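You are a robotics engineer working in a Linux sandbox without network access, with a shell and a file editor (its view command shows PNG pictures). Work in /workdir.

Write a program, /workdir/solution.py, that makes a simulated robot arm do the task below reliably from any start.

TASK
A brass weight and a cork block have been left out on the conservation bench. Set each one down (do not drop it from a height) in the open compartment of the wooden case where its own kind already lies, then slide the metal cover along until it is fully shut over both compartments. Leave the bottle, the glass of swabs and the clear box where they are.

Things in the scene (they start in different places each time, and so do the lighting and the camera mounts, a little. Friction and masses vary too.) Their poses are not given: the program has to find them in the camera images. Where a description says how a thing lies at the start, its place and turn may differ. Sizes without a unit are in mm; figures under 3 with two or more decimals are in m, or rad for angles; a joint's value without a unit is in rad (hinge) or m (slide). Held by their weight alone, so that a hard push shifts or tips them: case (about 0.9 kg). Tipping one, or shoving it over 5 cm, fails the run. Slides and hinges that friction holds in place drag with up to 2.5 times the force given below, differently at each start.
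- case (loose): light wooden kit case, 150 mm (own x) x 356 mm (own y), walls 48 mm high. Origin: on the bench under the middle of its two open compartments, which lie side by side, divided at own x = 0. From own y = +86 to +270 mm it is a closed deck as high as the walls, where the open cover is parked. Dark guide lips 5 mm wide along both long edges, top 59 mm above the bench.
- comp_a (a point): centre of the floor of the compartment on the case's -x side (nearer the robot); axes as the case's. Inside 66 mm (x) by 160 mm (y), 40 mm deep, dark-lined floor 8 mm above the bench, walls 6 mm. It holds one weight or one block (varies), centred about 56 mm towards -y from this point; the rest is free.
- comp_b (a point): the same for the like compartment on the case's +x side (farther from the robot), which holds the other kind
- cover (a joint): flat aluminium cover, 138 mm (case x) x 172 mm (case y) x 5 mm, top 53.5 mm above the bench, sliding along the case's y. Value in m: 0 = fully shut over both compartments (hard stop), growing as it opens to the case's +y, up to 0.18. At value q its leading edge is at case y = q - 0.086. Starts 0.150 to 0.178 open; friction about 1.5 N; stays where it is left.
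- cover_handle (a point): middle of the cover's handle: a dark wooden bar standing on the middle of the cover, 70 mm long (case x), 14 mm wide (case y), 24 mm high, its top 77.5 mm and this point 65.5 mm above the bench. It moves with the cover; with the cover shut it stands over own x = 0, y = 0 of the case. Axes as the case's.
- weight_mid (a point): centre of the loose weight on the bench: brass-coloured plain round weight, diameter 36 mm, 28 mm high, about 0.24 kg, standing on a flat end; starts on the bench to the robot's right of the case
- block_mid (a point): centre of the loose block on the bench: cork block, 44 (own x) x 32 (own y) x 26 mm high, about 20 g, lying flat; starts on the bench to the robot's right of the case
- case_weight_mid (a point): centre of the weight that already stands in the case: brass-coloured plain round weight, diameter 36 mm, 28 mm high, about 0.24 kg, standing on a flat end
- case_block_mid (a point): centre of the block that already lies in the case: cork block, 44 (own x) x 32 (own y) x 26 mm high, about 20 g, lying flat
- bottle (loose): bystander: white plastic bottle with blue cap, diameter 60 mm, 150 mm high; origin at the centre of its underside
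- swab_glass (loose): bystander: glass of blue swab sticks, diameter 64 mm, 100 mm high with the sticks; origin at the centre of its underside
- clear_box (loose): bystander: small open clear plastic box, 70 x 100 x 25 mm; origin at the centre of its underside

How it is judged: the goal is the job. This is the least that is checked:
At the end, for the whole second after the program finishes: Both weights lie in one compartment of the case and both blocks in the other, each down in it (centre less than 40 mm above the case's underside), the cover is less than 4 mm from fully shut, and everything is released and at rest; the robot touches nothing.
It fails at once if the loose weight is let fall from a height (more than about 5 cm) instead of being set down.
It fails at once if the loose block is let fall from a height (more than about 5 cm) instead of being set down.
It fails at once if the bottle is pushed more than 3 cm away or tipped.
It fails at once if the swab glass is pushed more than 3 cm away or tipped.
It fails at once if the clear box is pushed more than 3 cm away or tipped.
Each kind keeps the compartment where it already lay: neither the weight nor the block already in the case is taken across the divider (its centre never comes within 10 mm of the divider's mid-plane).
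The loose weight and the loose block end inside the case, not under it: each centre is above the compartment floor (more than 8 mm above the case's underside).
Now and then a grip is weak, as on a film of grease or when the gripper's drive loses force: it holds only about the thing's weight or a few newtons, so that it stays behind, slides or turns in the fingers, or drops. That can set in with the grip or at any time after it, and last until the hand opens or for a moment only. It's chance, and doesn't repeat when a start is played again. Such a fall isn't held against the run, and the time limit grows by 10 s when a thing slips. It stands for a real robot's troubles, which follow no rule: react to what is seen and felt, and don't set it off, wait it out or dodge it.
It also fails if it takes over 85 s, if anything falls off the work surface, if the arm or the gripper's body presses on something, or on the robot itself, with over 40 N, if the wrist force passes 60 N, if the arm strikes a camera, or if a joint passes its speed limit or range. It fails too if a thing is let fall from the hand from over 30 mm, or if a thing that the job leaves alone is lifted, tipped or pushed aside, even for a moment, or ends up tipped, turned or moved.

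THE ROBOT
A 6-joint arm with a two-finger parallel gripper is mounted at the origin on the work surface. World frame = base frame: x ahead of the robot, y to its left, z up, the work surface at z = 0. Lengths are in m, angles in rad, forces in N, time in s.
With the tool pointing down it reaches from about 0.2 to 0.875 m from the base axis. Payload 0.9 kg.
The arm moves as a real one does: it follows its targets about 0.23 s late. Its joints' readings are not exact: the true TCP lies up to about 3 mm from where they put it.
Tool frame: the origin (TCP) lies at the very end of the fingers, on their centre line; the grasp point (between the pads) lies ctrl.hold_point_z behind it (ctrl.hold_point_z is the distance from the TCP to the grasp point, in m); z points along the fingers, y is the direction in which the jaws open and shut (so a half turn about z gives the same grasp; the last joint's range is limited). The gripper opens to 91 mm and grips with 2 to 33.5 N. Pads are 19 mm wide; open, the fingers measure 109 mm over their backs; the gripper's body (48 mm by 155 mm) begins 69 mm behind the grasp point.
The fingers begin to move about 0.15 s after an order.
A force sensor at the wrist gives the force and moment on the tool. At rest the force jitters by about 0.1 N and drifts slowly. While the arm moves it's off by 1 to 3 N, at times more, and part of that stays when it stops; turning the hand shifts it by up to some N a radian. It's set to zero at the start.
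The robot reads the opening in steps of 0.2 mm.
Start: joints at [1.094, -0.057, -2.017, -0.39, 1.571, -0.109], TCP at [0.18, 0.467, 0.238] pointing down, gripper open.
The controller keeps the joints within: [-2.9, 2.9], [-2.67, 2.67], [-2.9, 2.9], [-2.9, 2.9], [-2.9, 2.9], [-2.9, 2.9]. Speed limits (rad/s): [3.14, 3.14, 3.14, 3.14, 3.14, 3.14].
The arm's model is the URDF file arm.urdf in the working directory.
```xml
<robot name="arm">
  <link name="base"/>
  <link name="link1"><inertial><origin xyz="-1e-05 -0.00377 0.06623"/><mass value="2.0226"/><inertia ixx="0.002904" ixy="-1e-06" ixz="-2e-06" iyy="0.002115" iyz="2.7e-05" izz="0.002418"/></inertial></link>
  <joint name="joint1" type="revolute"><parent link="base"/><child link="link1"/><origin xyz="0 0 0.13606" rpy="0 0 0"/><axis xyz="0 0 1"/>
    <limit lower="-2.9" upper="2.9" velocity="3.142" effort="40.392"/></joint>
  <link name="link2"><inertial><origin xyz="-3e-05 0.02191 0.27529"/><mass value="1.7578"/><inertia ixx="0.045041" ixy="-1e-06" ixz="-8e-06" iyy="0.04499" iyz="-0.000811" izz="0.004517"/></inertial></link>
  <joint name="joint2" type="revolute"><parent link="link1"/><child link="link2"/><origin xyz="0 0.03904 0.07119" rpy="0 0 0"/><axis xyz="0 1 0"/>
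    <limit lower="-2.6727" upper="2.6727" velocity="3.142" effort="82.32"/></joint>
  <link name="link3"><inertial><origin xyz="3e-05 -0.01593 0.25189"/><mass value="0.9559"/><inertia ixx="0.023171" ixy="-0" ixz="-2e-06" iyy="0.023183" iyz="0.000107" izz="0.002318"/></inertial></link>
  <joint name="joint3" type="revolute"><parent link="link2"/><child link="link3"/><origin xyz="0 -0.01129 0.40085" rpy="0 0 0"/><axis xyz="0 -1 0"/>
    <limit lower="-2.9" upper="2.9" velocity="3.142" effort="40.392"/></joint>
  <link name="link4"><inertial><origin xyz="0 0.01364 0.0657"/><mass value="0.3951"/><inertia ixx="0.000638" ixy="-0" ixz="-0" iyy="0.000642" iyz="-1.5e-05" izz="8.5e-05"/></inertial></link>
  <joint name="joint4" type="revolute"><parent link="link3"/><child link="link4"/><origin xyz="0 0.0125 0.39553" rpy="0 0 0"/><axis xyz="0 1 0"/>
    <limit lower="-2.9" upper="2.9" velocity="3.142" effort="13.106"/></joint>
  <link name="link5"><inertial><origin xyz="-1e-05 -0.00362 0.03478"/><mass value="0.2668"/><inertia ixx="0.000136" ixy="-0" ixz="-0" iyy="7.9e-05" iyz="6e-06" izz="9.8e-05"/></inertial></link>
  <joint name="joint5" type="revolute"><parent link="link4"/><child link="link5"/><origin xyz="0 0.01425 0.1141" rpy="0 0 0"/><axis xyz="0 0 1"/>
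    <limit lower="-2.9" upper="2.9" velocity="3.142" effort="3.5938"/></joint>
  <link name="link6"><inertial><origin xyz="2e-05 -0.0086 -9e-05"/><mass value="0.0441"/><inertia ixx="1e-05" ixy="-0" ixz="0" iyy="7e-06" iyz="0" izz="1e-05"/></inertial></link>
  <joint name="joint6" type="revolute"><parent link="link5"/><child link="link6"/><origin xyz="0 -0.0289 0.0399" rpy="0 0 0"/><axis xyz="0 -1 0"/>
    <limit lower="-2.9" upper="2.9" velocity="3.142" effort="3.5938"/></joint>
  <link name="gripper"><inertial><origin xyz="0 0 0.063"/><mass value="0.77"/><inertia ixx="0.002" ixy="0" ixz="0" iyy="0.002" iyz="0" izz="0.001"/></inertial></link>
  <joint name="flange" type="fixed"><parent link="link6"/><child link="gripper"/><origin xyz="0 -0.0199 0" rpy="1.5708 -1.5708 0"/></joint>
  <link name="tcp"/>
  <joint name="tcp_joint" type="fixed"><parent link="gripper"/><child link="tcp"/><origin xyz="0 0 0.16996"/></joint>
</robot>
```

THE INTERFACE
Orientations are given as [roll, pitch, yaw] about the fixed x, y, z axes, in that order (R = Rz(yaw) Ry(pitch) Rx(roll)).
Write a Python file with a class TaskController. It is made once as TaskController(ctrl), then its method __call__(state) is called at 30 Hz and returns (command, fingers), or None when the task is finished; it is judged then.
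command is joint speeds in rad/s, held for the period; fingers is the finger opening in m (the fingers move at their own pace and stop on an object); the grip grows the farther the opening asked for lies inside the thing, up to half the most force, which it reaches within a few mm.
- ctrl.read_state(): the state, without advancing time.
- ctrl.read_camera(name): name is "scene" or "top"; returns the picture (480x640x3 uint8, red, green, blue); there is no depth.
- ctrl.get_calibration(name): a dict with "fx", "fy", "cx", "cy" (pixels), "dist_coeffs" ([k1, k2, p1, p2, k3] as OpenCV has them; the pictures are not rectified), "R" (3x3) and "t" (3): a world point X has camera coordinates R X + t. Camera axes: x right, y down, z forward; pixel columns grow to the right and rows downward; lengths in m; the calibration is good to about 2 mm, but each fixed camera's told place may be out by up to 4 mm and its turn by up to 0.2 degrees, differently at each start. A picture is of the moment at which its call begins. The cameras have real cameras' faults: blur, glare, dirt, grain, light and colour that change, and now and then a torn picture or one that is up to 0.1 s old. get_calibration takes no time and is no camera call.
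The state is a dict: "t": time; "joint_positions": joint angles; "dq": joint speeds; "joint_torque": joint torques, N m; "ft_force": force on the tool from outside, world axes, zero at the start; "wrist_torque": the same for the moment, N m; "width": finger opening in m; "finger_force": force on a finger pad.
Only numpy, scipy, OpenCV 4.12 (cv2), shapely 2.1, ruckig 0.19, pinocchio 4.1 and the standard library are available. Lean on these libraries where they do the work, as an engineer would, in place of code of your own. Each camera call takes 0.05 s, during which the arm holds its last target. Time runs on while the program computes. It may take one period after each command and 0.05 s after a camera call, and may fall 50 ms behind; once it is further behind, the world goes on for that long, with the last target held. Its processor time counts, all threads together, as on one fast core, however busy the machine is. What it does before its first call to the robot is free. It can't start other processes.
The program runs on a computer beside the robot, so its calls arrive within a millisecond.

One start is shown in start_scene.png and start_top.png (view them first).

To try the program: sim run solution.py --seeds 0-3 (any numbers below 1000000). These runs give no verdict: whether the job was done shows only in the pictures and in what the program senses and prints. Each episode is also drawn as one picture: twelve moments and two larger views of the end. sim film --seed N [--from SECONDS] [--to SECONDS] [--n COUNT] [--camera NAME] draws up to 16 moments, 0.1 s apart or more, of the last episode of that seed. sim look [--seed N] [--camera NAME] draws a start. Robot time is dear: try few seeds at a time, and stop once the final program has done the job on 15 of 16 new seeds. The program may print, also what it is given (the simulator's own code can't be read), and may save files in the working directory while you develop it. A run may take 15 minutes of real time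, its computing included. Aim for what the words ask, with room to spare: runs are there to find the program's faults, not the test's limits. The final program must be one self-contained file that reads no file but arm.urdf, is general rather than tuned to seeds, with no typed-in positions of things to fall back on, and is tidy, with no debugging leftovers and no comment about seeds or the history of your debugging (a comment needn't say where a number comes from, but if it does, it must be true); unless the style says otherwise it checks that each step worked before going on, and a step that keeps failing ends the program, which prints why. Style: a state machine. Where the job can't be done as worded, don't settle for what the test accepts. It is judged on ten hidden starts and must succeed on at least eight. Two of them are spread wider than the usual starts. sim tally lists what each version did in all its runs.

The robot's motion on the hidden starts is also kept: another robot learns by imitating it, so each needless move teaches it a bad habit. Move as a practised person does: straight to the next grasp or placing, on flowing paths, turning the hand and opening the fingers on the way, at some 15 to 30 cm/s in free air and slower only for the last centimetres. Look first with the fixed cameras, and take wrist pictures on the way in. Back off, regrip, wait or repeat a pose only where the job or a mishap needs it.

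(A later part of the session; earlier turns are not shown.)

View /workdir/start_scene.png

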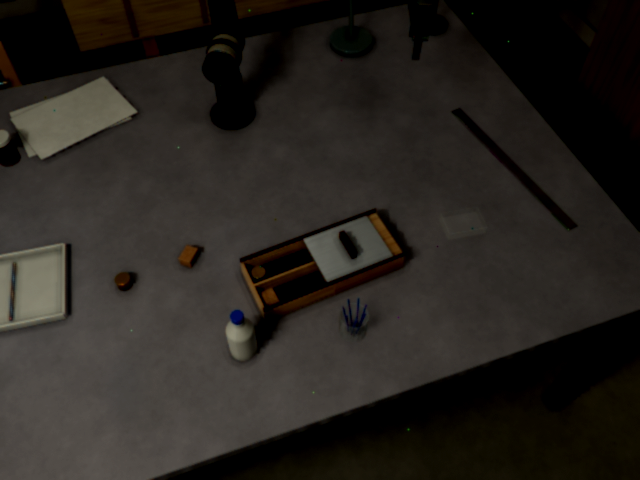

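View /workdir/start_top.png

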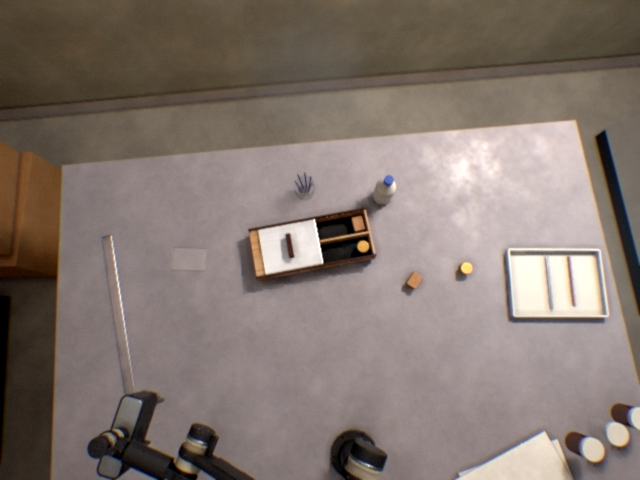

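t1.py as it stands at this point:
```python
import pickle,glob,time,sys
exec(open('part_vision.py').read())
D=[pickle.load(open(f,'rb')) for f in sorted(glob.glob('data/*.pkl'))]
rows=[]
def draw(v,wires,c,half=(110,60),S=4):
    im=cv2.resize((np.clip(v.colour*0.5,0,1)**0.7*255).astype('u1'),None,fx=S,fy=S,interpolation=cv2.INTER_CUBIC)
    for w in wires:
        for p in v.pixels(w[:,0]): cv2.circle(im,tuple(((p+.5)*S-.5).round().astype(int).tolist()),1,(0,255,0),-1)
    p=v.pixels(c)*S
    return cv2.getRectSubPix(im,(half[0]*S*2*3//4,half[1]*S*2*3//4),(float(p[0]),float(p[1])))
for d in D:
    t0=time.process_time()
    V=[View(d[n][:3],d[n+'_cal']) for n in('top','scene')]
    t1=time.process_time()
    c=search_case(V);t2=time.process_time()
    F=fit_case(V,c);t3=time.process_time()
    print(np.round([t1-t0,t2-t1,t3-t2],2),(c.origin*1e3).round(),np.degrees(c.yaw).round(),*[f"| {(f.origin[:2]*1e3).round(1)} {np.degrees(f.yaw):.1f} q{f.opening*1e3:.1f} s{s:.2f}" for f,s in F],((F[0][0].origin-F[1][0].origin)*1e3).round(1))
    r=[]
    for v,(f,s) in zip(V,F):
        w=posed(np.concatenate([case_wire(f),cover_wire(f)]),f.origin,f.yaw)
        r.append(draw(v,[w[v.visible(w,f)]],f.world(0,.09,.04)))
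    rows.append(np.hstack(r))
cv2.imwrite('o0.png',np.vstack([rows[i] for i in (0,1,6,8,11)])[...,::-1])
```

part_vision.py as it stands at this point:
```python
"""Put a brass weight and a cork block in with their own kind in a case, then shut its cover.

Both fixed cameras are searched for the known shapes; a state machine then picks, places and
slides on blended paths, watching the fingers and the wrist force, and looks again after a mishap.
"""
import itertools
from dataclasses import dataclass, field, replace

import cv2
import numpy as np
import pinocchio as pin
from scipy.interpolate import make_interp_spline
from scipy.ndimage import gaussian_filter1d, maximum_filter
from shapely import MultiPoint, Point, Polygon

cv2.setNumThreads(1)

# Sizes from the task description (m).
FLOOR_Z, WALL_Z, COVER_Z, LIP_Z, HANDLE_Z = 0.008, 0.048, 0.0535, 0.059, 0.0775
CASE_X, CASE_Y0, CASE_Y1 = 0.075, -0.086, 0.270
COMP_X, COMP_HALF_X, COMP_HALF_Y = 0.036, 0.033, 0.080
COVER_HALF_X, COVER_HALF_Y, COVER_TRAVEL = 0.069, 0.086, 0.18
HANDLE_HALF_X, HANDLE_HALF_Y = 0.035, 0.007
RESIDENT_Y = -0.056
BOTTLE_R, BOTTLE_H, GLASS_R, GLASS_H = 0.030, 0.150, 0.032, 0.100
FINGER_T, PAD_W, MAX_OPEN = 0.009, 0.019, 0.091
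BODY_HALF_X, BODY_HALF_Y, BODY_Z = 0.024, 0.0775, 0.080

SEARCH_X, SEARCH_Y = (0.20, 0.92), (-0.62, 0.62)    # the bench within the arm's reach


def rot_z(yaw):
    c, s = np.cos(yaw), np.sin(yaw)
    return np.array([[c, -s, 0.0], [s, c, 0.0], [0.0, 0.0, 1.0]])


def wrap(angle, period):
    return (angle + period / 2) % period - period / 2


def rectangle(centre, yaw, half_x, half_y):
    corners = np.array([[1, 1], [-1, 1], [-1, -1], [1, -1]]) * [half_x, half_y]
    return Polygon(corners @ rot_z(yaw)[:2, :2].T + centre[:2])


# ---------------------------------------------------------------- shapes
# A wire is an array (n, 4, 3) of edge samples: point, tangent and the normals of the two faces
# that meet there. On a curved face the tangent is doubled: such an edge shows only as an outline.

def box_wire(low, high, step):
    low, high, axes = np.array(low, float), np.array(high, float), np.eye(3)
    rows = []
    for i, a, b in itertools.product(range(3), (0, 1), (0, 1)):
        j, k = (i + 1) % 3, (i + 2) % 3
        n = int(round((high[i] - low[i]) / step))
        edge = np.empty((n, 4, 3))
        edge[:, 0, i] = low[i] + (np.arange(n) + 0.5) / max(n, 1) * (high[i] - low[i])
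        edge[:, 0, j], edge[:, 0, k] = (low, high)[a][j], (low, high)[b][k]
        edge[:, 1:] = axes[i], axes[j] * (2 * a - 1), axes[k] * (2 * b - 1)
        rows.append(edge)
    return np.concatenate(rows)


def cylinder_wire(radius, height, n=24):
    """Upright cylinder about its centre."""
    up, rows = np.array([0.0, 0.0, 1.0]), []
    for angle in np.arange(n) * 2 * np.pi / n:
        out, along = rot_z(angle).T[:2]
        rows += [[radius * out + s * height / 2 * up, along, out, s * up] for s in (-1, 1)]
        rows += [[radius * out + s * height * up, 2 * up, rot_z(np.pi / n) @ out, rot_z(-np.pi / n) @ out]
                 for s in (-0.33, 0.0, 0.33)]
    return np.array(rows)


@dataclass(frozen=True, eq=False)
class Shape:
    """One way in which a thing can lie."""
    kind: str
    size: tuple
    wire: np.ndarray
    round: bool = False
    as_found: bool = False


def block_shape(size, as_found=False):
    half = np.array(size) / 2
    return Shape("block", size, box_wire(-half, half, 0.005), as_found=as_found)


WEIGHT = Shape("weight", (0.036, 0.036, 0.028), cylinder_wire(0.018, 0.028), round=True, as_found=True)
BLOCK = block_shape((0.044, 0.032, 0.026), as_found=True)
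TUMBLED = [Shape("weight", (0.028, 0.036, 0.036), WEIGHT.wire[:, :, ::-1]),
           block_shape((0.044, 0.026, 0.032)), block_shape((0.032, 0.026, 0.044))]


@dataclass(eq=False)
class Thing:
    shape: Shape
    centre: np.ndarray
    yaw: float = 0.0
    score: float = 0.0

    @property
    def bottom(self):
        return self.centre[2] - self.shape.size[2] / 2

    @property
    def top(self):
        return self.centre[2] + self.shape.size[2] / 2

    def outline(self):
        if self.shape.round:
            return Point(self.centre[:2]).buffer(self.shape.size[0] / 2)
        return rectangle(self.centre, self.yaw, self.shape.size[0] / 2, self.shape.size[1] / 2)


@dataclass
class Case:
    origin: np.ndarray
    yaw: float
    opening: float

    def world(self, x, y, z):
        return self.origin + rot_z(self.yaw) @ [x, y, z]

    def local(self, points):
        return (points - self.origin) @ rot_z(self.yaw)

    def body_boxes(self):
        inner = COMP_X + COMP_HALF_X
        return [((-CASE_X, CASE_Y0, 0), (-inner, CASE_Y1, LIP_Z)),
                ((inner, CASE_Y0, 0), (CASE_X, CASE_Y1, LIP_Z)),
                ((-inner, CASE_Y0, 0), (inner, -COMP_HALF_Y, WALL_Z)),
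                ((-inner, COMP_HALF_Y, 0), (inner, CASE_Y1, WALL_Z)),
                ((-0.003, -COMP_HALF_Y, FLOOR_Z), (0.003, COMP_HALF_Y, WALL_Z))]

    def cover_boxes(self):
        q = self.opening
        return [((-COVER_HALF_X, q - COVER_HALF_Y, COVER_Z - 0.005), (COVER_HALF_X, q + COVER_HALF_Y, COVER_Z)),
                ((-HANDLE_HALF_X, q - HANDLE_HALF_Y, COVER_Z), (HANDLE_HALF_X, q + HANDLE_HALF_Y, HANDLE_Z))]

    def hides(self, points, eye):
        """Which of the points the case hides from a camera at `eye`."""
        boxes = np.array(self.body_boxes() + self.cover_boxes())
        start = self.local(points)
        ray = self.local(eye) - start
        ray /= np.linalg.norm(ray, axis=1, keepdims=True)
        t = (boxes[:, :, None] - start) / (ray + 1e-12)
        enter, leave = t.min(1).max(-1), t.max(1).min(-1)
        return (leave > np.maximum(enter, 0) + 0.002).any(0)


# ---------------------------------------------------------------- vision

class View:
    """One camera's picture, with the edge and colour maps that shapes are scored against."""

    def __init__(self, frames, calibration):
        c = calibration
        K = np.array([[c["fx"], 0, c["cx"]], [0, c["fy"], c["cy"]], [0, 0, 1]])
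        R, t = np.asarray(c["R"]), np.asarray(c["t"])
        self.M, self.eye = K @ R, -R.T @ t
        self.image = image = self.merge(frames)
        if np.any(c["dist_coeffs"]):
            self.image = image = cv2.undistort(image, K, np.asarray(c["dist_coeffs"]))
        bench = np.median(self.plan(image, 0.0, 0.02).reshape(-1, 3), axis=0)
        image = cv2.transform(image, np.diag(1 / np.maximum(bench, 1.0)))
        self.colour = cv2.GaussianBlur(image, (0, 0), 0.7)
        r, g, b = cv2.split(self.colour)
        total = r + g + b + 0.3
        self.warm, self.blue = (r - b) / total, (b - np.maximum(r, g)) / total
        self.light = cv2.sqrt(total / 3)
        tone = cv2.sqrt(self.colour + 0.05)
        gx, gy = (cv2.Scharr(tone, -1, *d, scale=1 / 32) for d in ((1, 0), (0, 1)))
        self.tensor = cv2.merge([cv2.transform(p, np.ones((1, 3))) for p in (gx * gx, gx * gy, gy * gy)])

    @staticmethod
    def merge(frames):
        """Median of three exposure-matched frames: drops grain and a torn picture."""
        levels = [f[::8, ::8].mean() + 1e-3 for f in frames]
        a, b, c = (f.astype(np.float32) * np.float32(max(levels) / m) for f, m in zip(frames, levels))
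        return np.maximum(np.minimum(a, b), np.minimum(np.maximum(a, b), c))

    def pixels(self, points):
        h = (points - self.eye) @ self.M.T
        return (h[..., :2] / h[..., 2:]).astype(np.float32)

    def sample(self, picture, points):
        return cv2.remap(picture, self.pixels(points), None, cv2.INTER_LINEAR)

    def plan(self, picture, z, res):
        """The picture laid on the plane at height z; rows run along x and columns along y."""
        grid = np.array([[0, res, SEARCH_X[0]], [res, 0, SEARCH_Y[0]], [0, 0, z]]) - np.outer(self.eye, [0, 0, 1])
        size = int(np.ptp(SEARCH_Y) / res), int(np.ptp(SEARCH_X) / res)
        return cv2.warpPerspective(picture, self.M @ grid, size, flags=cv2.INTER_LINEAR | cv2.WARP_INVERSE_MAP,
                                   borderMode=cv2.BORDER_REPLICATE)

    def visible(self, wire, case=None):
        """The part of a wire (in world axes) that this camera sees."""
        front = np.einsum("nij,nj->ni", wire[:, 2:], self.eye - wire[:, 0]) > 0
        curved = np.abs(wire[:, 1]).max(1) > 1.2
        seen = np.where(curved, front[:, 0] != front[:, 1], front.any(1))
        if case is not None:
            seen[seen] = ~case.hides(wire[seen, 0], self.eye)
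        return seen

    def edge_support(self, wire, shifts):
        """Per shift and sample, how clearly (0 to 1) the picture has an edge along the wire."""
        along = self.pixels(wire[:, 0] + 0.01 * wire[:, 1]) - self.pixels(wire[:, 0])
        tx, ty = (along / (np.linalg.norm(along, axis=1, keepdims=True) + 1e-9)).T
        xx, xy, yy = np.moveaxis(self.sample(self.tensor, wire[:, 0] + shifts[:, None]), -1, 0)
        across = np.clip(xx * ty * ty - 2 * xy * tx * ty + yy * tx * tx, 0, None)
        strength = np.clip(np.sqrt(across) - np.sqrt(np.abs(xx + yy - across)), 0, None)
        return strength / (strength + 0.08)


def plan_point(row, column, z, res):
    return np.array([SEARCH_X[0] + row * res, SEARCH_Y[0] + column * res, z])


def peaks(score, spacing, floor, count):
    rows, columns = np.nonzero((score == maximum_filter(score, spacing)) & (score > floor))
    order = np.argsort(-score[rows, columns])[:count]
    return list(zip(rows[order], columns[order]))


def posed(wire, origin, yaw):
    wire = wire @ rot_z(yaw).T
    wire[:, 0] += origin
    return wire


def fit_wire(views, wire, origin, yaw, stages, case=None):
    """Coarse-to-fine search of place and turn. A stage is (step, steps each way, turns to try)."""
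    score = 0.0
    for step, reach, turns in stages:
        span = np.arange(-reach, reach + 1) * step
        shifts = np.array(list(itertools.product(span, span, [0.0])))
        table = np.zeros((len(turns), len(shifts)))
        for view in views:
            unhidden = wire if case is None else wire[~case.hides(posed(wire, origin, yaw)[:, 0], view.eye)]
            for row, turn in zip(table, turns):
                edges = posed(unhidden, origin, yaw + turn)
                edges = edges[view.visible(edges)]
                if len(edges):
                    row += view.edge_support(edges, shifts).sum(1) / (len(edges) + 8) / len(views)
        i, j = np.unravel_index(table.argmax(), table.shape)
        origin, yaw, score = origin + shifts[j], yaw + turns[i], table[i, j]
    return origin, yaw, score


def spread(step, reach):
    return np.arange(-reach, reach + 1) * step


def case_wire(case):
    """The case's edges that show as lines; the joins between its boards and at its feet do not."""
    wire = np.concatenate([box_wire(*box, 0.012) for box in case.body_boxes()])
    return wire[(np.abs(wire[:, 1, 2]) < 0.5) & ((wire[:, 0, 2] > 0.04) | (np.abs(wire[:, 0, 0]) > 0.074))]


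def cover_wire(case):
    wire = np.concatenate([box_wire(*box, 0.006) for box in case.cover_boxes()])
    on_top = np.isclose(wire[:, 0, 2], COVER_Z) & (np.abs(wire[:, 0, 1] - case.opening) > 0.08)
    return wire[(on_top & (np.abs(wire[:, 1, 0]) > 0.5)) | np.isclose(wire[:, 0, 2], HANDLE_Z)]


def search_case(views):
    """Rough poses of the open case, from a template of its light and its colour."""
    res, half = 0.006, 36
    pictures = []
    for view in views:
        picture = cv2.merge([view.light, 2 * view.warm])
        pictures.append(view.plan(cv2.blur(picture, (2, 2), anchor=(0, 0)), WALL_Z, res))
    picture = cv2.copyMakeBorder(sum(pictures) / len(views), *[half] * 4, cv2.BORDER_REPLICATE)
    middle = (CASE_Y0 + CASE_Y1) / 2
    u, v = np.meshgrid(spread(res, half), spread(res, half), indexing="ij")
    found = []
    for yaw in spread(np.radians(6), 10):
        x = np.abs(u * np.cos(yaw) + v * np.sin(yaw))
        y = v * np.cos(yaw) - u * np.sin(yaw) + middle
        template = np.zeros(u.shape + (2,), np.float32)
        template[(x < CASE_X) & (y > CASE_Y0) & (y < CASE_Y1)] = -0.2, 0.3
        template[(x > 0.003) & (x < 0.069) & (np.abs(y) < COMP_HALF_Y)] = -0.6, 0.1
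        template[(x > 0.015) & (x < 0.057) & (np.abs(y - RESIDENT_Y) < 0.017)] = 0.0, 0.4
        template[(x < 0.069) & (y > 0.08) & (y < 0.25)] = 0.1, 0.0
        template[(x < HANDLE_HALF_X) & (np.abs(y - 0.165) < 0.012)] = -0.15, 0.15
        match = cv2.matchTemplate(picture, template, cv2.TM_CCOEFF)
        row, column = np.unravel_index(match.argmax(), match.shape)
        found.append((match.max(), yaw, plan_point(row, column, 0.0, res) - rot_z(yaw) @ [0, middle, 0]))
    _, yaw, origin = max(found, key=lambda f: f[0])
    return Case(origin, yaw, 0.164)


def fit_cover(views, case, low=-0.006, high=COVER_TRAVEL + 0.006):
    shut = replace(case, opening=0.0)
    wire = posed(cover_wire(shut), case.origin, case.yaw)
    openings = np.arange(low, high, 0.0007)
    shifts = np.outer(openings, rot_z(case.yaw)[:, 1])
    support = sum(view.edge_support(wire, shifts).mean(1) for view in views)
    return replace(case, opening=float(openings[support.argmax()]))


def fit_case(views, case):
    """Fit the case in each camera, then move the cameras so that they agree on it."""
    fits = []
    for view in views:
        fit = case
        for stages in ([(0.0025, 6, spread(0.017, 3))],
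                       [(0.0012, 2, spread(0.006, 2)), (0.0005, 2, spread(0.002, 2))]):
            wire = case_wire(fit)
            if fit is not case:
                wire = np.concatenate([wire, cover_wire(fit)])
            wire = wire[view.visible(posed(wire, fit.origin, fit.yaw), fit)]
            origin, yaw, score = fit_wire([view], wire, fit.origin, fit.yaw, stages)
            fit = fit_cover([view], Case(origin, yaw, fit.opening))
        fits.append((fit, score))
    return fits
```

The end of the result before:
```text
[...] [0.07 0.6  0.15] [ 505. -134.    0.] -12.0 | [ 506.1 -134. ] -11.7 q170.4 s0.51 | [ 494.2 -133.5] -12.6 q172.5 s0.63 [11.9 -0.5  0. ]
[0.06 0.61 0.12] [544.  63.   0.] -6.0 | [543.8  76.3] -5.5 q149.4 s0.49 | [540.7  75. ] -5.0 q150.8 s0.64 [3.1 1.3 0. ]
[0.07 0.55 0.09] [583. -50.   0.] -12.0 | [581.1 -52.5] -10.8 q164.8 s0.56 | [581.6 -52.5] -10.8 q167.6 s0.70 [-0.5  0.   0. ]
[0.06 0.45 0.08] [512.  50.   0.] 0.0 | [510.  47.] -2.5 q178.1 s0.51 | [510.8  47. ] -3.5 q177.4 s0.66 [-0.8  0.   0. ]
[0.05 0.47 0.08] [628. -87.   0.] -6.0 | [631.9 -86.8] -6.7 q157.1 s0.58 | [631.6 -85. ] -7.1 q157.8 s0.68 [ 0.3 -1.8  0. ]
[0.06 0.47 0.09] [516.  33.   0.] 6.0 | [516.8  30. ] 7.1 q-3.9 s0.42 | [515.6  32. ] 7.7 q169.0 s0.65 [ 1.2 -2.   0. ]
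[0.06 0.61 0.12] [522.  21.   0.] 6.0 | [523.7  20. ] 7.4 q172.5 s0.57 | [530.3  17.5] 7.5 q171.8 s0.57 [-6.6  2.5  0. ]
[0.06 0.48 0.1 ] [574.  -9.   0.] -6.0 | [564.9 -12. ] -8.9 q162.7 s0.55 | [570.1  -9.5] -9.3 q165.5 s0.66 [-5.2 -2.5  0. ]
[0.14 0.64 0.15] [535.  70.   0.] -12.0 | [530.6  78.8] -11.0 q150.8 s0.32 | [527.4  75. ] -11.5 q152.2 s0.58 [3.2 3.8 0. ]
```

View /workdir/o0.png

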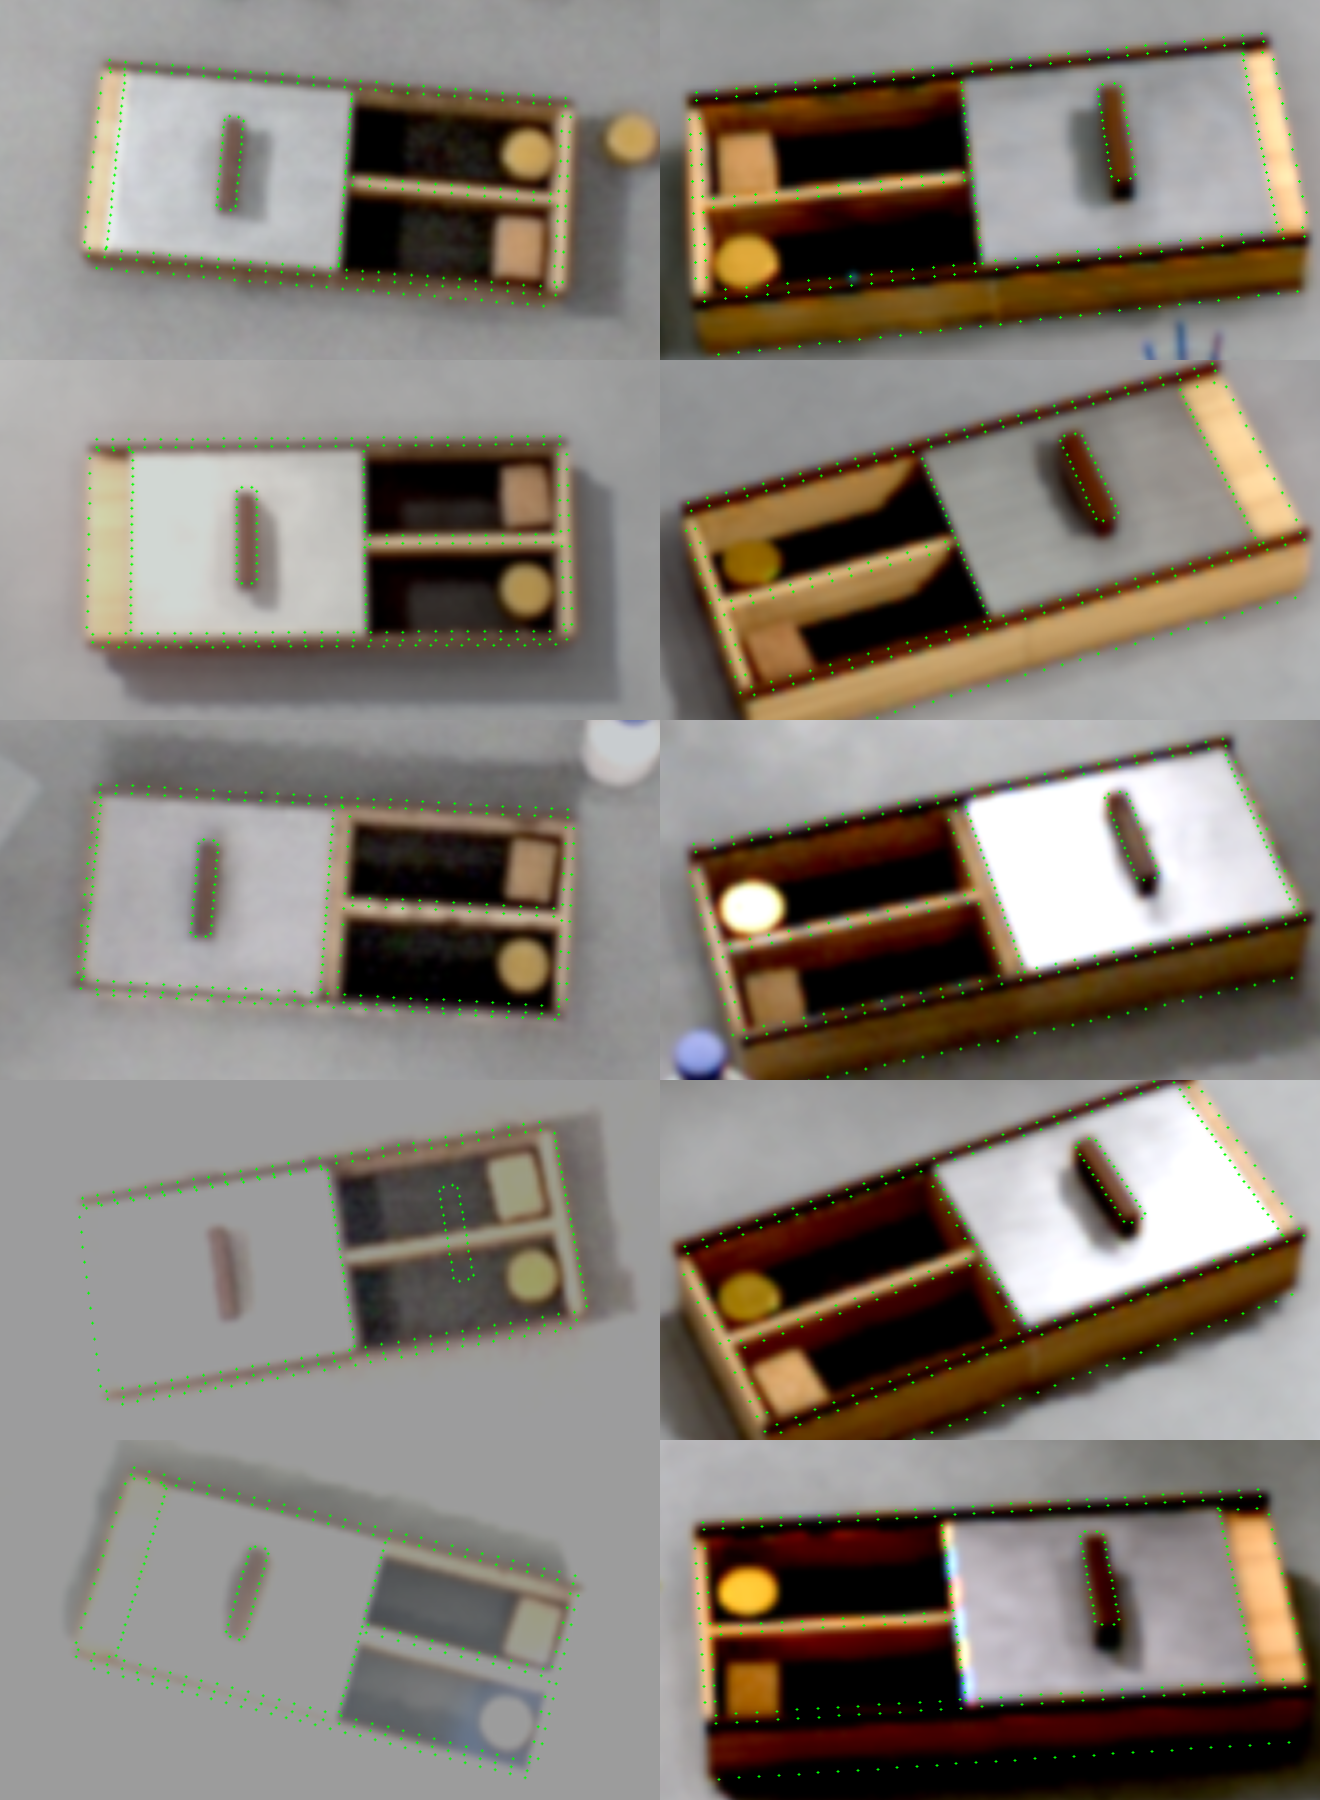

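```bash
cd /workdir; python3 - <<'E'
s=open('part_vision.py').read()
s=s.replace('''from scipy.interpolate import make_interp_spline
''','''from scipy import fft
from scipy.interpolate import make_interp_spline
''')
s=s.replace('''# A wire is an array (n, 4, 3) of edge samples: point, tangent and the normals of the two faces
# that meet there. On a curved face the tangent is doubled: such an edge shows only as an outline.
''','''# A wire is an array (n, 5, 3) of edge samples: the point, the tangent, the normals of the two faces
# that meet there, and the way to the darker side (zero if unknown). On a curved face the tangent is
# doubled, which marks an edge that shows only as an outline.

EX, EY, EZ = np.eye(3)
ANY = np.zeros(3)


def line_wire(start, end, step, dark=ANY, faces=(EZ, EZ)):
    start, end = np.array(start, float), np.array(end, float)
    length = np.linalg.norm(end - start)
    n = max(1, round(length / step))
    wire = np.empty((n, 5, 3))
    wire[:, 0] = start + np.outer((np.arange(n) + 0.5) / n, end - start)
    wire[:, 1:] = (end - start) / length, *faces, dark
    return wire
''')
a=s.index('def box_wire');b=s.index('@dataclass(frozen=True')
s=s[:a].rstrip()+'''


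def box_wire(size):
    """Box about its centre."""
    half, edges = np.array(size) / 2, []
    for i, a, b in itertools.product(range(3), (-1, 1), (-1, 1)):
        along, face_a, face_b = np.roll(np.eye(3), -i, axis=0) * [[1], [a], [b]]
        middle = (face_a + face_b) * half
        edges.append(line_wire(middle - along * half, middle + along * half, 0.005, faces=(face_a, face_b)))
    return np.concatenate(edges)


def cylinder_wire(radius, height, n=24):
    """Upright cylinder about its centre."""
    rows = []
    for angle in np.arange(n) * 2 * np.pi / n:
        out, along = rot_z(angle).T[:2]
        facets = rot_z(np.pi / n) @ out, rot_z(-np.pi / n) @ out
        rows += [[radius * out + s * height / 2 * EZ, along, out, s * EZ, ANY] for s in (-1, 1)]
        rows += [[radius * out + s * height * EZ, 2 * EZ, *facets, ANY] for s in (-0.33, 0.0, 0.33)]
    return np.array(rows)


def case_wire():
    """The lines of the case: its dark lips, light walls and dark floors."""
    inner, lines = COMP_X + COMP_HALF_X, []
    for s in (-1, 1):
        out = s * EX
        for x, z, dark, face in ((CASE_X, LIP_Z, -out, EZ), (CASE_X - 0.005, LIP_Z, out, EZ),
                                 (CASE_X, WALL_Z, EZ, out), (CASE_X, 0.0, ANY, out)):
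            lines.append(line_wire((s * x, CASE_Y0, z), (s * x, CASE_Y1, z), 0.018, dark, (face, face)))
        for x, z, dark in ((COMP_X - COMP_HALF_X, WALL_Z, out), (COMP_X - COMP_HALF_X, FLOOR_Z, out),
                           (inner, FLOOR_Z, -out)):
            lines.append(line_wire((s * x, -COMP_HALF_Y, z), (s * x, COMP_HALF_Y, z), 0.007, dark))
    for y, dark in ((CASE_Y0, ANY), (-COMP_HALF_Y, EY), (CASE_Y1, ANY)):
        lines.append(line_wire((-inner, y, WALL_Z), (inner, y, WALL_Z), 0.007, dark))
    return np.concatenate(lines)


def cover_wire():
    """The ends of the shut cover and the top of its dark handle."""
    lines = []
    for s in (-1, 1):
        x, y = s * HANDLE_HALF_X, s * HANDLE_HALF_Y
        lines += [line_wire((-COVER_HALF_X, s * COVER_HALF_Y, COVER_Z), (COVER_HALF_X, s * COVER_HALF_Y, COVER_Z), 0.009),
                  line_wire((-x, y, HANDLE_Z), (x, y, HANDLE_Z), 0.004, -s * EY),
                  line_wire((x, -y, HANDLE_Z), (x, y, HANDLE_Z), 0.004, -s * EX)]
    return np.concatenate(lines)


CASE_WIRE, COVER_WIRE = case_wire(), cover_wire()


'''+s[b:]
s=s.replace('''    half = np.array(size) / 2
    return Shape("block", size, box_wire(-half, half, 0.005), as_found=as_found)''','''    return Shape("block", size, box_wire(size), as_found=as_found)''')
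s=s.replace('wire[:, 2:], self.eye','wire[:, 2:4], self.eye')
s=s.replace('''for p in (gx * gx, gx * gy, gy * gy)])
''','''for p in (gx * gx, gx * gy, gy * gy)])
        self.slope = cv2.merge([cv2.transform(g, np.full((1, 3), 3 ** -0.5)) for g in (gx, gy)])
''')
a=s.index('        along = self.pixels');b=s.index('def plan_point')
s=s[:a]+'''        here, ahead, darker = self.pixels(wire[:, 0] + 0.01 * np.array([0 * wire[:, 0], wire[:, 1], wire[:, 4]]))
        ny, nx = (ahead - here).T * [[1], [-1]] / (np.linalg.norm(ahead - here, axis=1) + 1e-9)
        pixels = self.pixels(wire[:, 0] + shifts[:, None])
        xx, xy, yy = np.moveaxis(cv2.remap(self.tensor, pixels, None, cv2.INTER_LINEAR), -1, 0)
        across = np.abs(xx * nx * nx + 2 * xy * nx * ny + yy * ny * ny)
        strength = np.sqrt(across) - np.sqrt(np.abs(xx + yy - across))
        if wire[:, 4].any():
            gx, gy = np.moveaxis(cv2.remap(self.slope, pixels, None, cv2.INTER_LINEAR), -1, 0)
            sign = np.sign(np.sum((darker - here) * np.c_[nx, ny], axis=1))
            strength = np.where(sign == 0, strength, np.minimum(strength, -sign * (gx * nx + gy * ny)))
        strength = np.clip(strength, 0, None)
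        return strength / (strength + 0.12)


'''+s[b:]
a=s.index('def case_wire(case)')
s=s[:a]+'''def case_templates(res, size):
    """Spectra of the open case's light and colour seen from above, for a range of turns."""
    u, v = np.meshgrid(*(fft.fftfreq(n) * n * res for n in size), indexing="ij")
    templates = {}
    for yaw in spread(np.radians(5), 12):
        x, y = np.abs(u * np.cos(yaw) + v * np.sin(yaw)), v * np.cos(yaw) - u * np.sin(yaw)
        template = np.zeros(size + (2,), np.float32)
        template[(x < CASE_X) & (y > CASE_Y0) & (y < CASE_Y1)] = -0.2, 0.3
        template[(np.abs(x - COMP_X) < COMP_HALF_X) & (np.abs(y) < COMP_HALF_Y)] = -0.6, 0.1
        template[(np.abs(x - COMP_X) < 0.02) & (np.abs(y - RESIDENT_Y) < 0.017)] = 0.0, 0.4
        template[(x < COVER_HALF_X) & (np.abs(y - 0.165) < COVER_HALF_Y)] = 0.1, 0.0
        template[(x < HANDLE_HALF_X) & (np.abs(y - 0.165) < 0.012)] = -0.15, 0.15
        around = (x < CASE_X + 0.04) & (y > CASE_Y0 - 0.04) & (y < CASE_Y1 + 0.04)
        template[around] -= template[around].mean(0)
        templates[yaw] = np.conj(fft.rfft2(template, axes=(0, 1)))
    return templates


TEMPLATE_RES, TEMPLATE_SIZE = 0.006, (160, 256)
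CASE_TEMPLATES = case_templates(TEMPLATE_RES, TEMPLATE_SIZE)


def search_case(views):
    """Rough pose of the open case."""
    picture = sum(v.plan(cv2.merge([v.light, 2 * v.warm]), WALL_Z, TEMPLATE_RES) for v in views)
    spectrum = fft.rfft2(picture - np.median(picture, axis=(0, 1)), TEMPLATE_SIZE, axes=(0, 1))
    matches = {yaw: fft.irfft2(spectrum[..., 0] * t[..., 0] + spectrum[..., 1] * t[..., 1])
               for yaw, t in CASE_TEMPLATES.items()}
    yaw = max(matches, key=lambda y: matches[y].max())
    row, column = np.unravel_index(matches[yaw].argmax(), TEMPLATE_SIZE)
    return Case(plan_point(row, column, 0.0, TEMPLATE_RES), yaw, COVER_TRAVEL)


def fit_opening(views, cases):
    """The cover's opening, given the case's pose in each view."""
    openings = np.arange(-0.005, COVER_TRAVEL + 0.005, 0.0005)
    support = sum(view.edge_support(posed(COVER_WIRE, case.origin, case.yaw),
                                    np.outer(openings, rot_z(case.yaw)[:, 1])).mean(1)
                  for view, case in zip(views, cases))
    return float(openings[support.argmax()])


def fit_case(views, case):
    fits = [case] * len(views)
    for with_cover, stages in ((False, [(0.0025, 7, spread(0.017, 3))]),
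                               (True, [(0.0012, 3, spread(0.006, 2)), (0.0005, 2, spread(0.002, 2))])):
        wire, results = CASE_WIRE, []
        if with_cover:
            wire = np.concatenate([wire, posed(COVER_WIRE, fits[0].opening * EY, 0.0)])
        for view, fit in zip(views, fits):
            seen = view.visible(posed(wire, fit.origin, fit.yaw), fit)
            results.append(fit_wire([view], wire[seen], fit.origin, fit.yaw, stages))
        fits = [Case(origin, yaw, 0.0) for origin, yaw, _ in results]
        opening = fit_opening(views, fits)
        fits = [replace(fit, opening=opening) for fit in fits]
    return list(zip(fits,[r[2] for r in results]))
'''
open('part_vision.py','w').write(s)
t=open('t1.py').read()
t=t.replace('np.concatenate([case_wire(f),cover_wire(f)])','np.concatenate([CASE_WIRE,posed(COVER_WIRE,f.opening*EY,0)])').replace('(0,1,6,8,11)','(2,3,6,8,11)')
open('t1.py','w').write(t)
E
export OMP_NUM_THREADS=1 OPENBLAS_NUM_THREADS=1; python3 t1.py
```

View /workdir/o0.png

```text
[0.88 0.02 0.16] [560. -98.   0.] -10.0 | [ 560.  -101.8] -9.6 q164.0 s0.47 | [555.5 -98.7] -11.1 q164.0 s0.45 [ 4.5 -3.1  0. ]
[0.89 0.02 0.21] [500. -56.   0.] 0.0 | [506.2 -44. ] 2.5 q151.0 s0.44 | [508.7 -43.5] 1.7 q151.0 s0.46 [-2.5 -0.5  0. ]
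[0.12 0.01 0.19] [650.  16.   0.] 10.0 | [643.   27.2] 11.4 q155.0 s0.42 | [649.5  18.5] 11.0 q155.0 s0.46 [-6.5  8.7  0. ]
[0.06 0.02 0.2 ] [ 500. -128.    0.] -10.0 | [ 505.5 -134.2] -12.2 q171.0 s0.42 | [ 494.3 -132.5] -12.8 q171.0 s0.43 [11.2 -1.7  0. ]
[0.05 0.01 0.15] [542.  64.   0.] -5.0 | [542.  77.] -5.1 q148.5 s0.42 | [542.   74.5] -5.9 q148.5 s0.43 [0.  2.5 0. ]
[0.05 0.01 0.17] [584. -50.   0.] -10.0 | [581.5 -52.5] -10.9 q165.0 s0.46 | [582.  -49.5] -10.9 q165.0 s0.46 [-0.5 -3.   0. ]
[0.08 0.01 0.19] [506.  52.   0.] -5.0 | [506.5  47. ] -3.2 q177.5 s0.43 | [509.8  47. ] -3.6 q177.5 s0.45 [-3.3  0.   0. ]
[0.07 0.02 0.18] [632. -92.   0.] -5.0 | [631.2 -86.3] -6.5 q156.0 s0.43 | [630.8 -84.5] -7.2 q156.0 s0.54 [ 0.4 -1.8  0. ]
[0.06 0.01 0.32] [518.  34.   0.] 10.0 | [516.2  30.3] 7.2 q166.0 s0.38 | [510.   31.5] 6.3 q166.0 s0.41 [ 6.2 -1.2  0. ]
[0.08 0.03 0.24] [524.  22.   0.] 5.0 | [523.3  17. ] 7.1 q175.5 s0.48 | [530.2  20. ] 6.1 q175.5 s0.38 [-6.9 -3.   0. ]
[0.07 0.02 0.23] [566.  -8.   0.] -10.0 | [565.5 -11.2] -8.9 q162.0 s0.46 | [570.3  -7.5] -9.3 q162.0 s0.46 [-4.8 -3.7  0. ]
[0.06 0.02 0.19] [530.  70.   0.] -10.0 | [528.2  78.3] -11.7 q153.0 s0.26 | [528.2  74.5] -12.8 q153.0 s0.41 [0.  3.8 0. ]
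```

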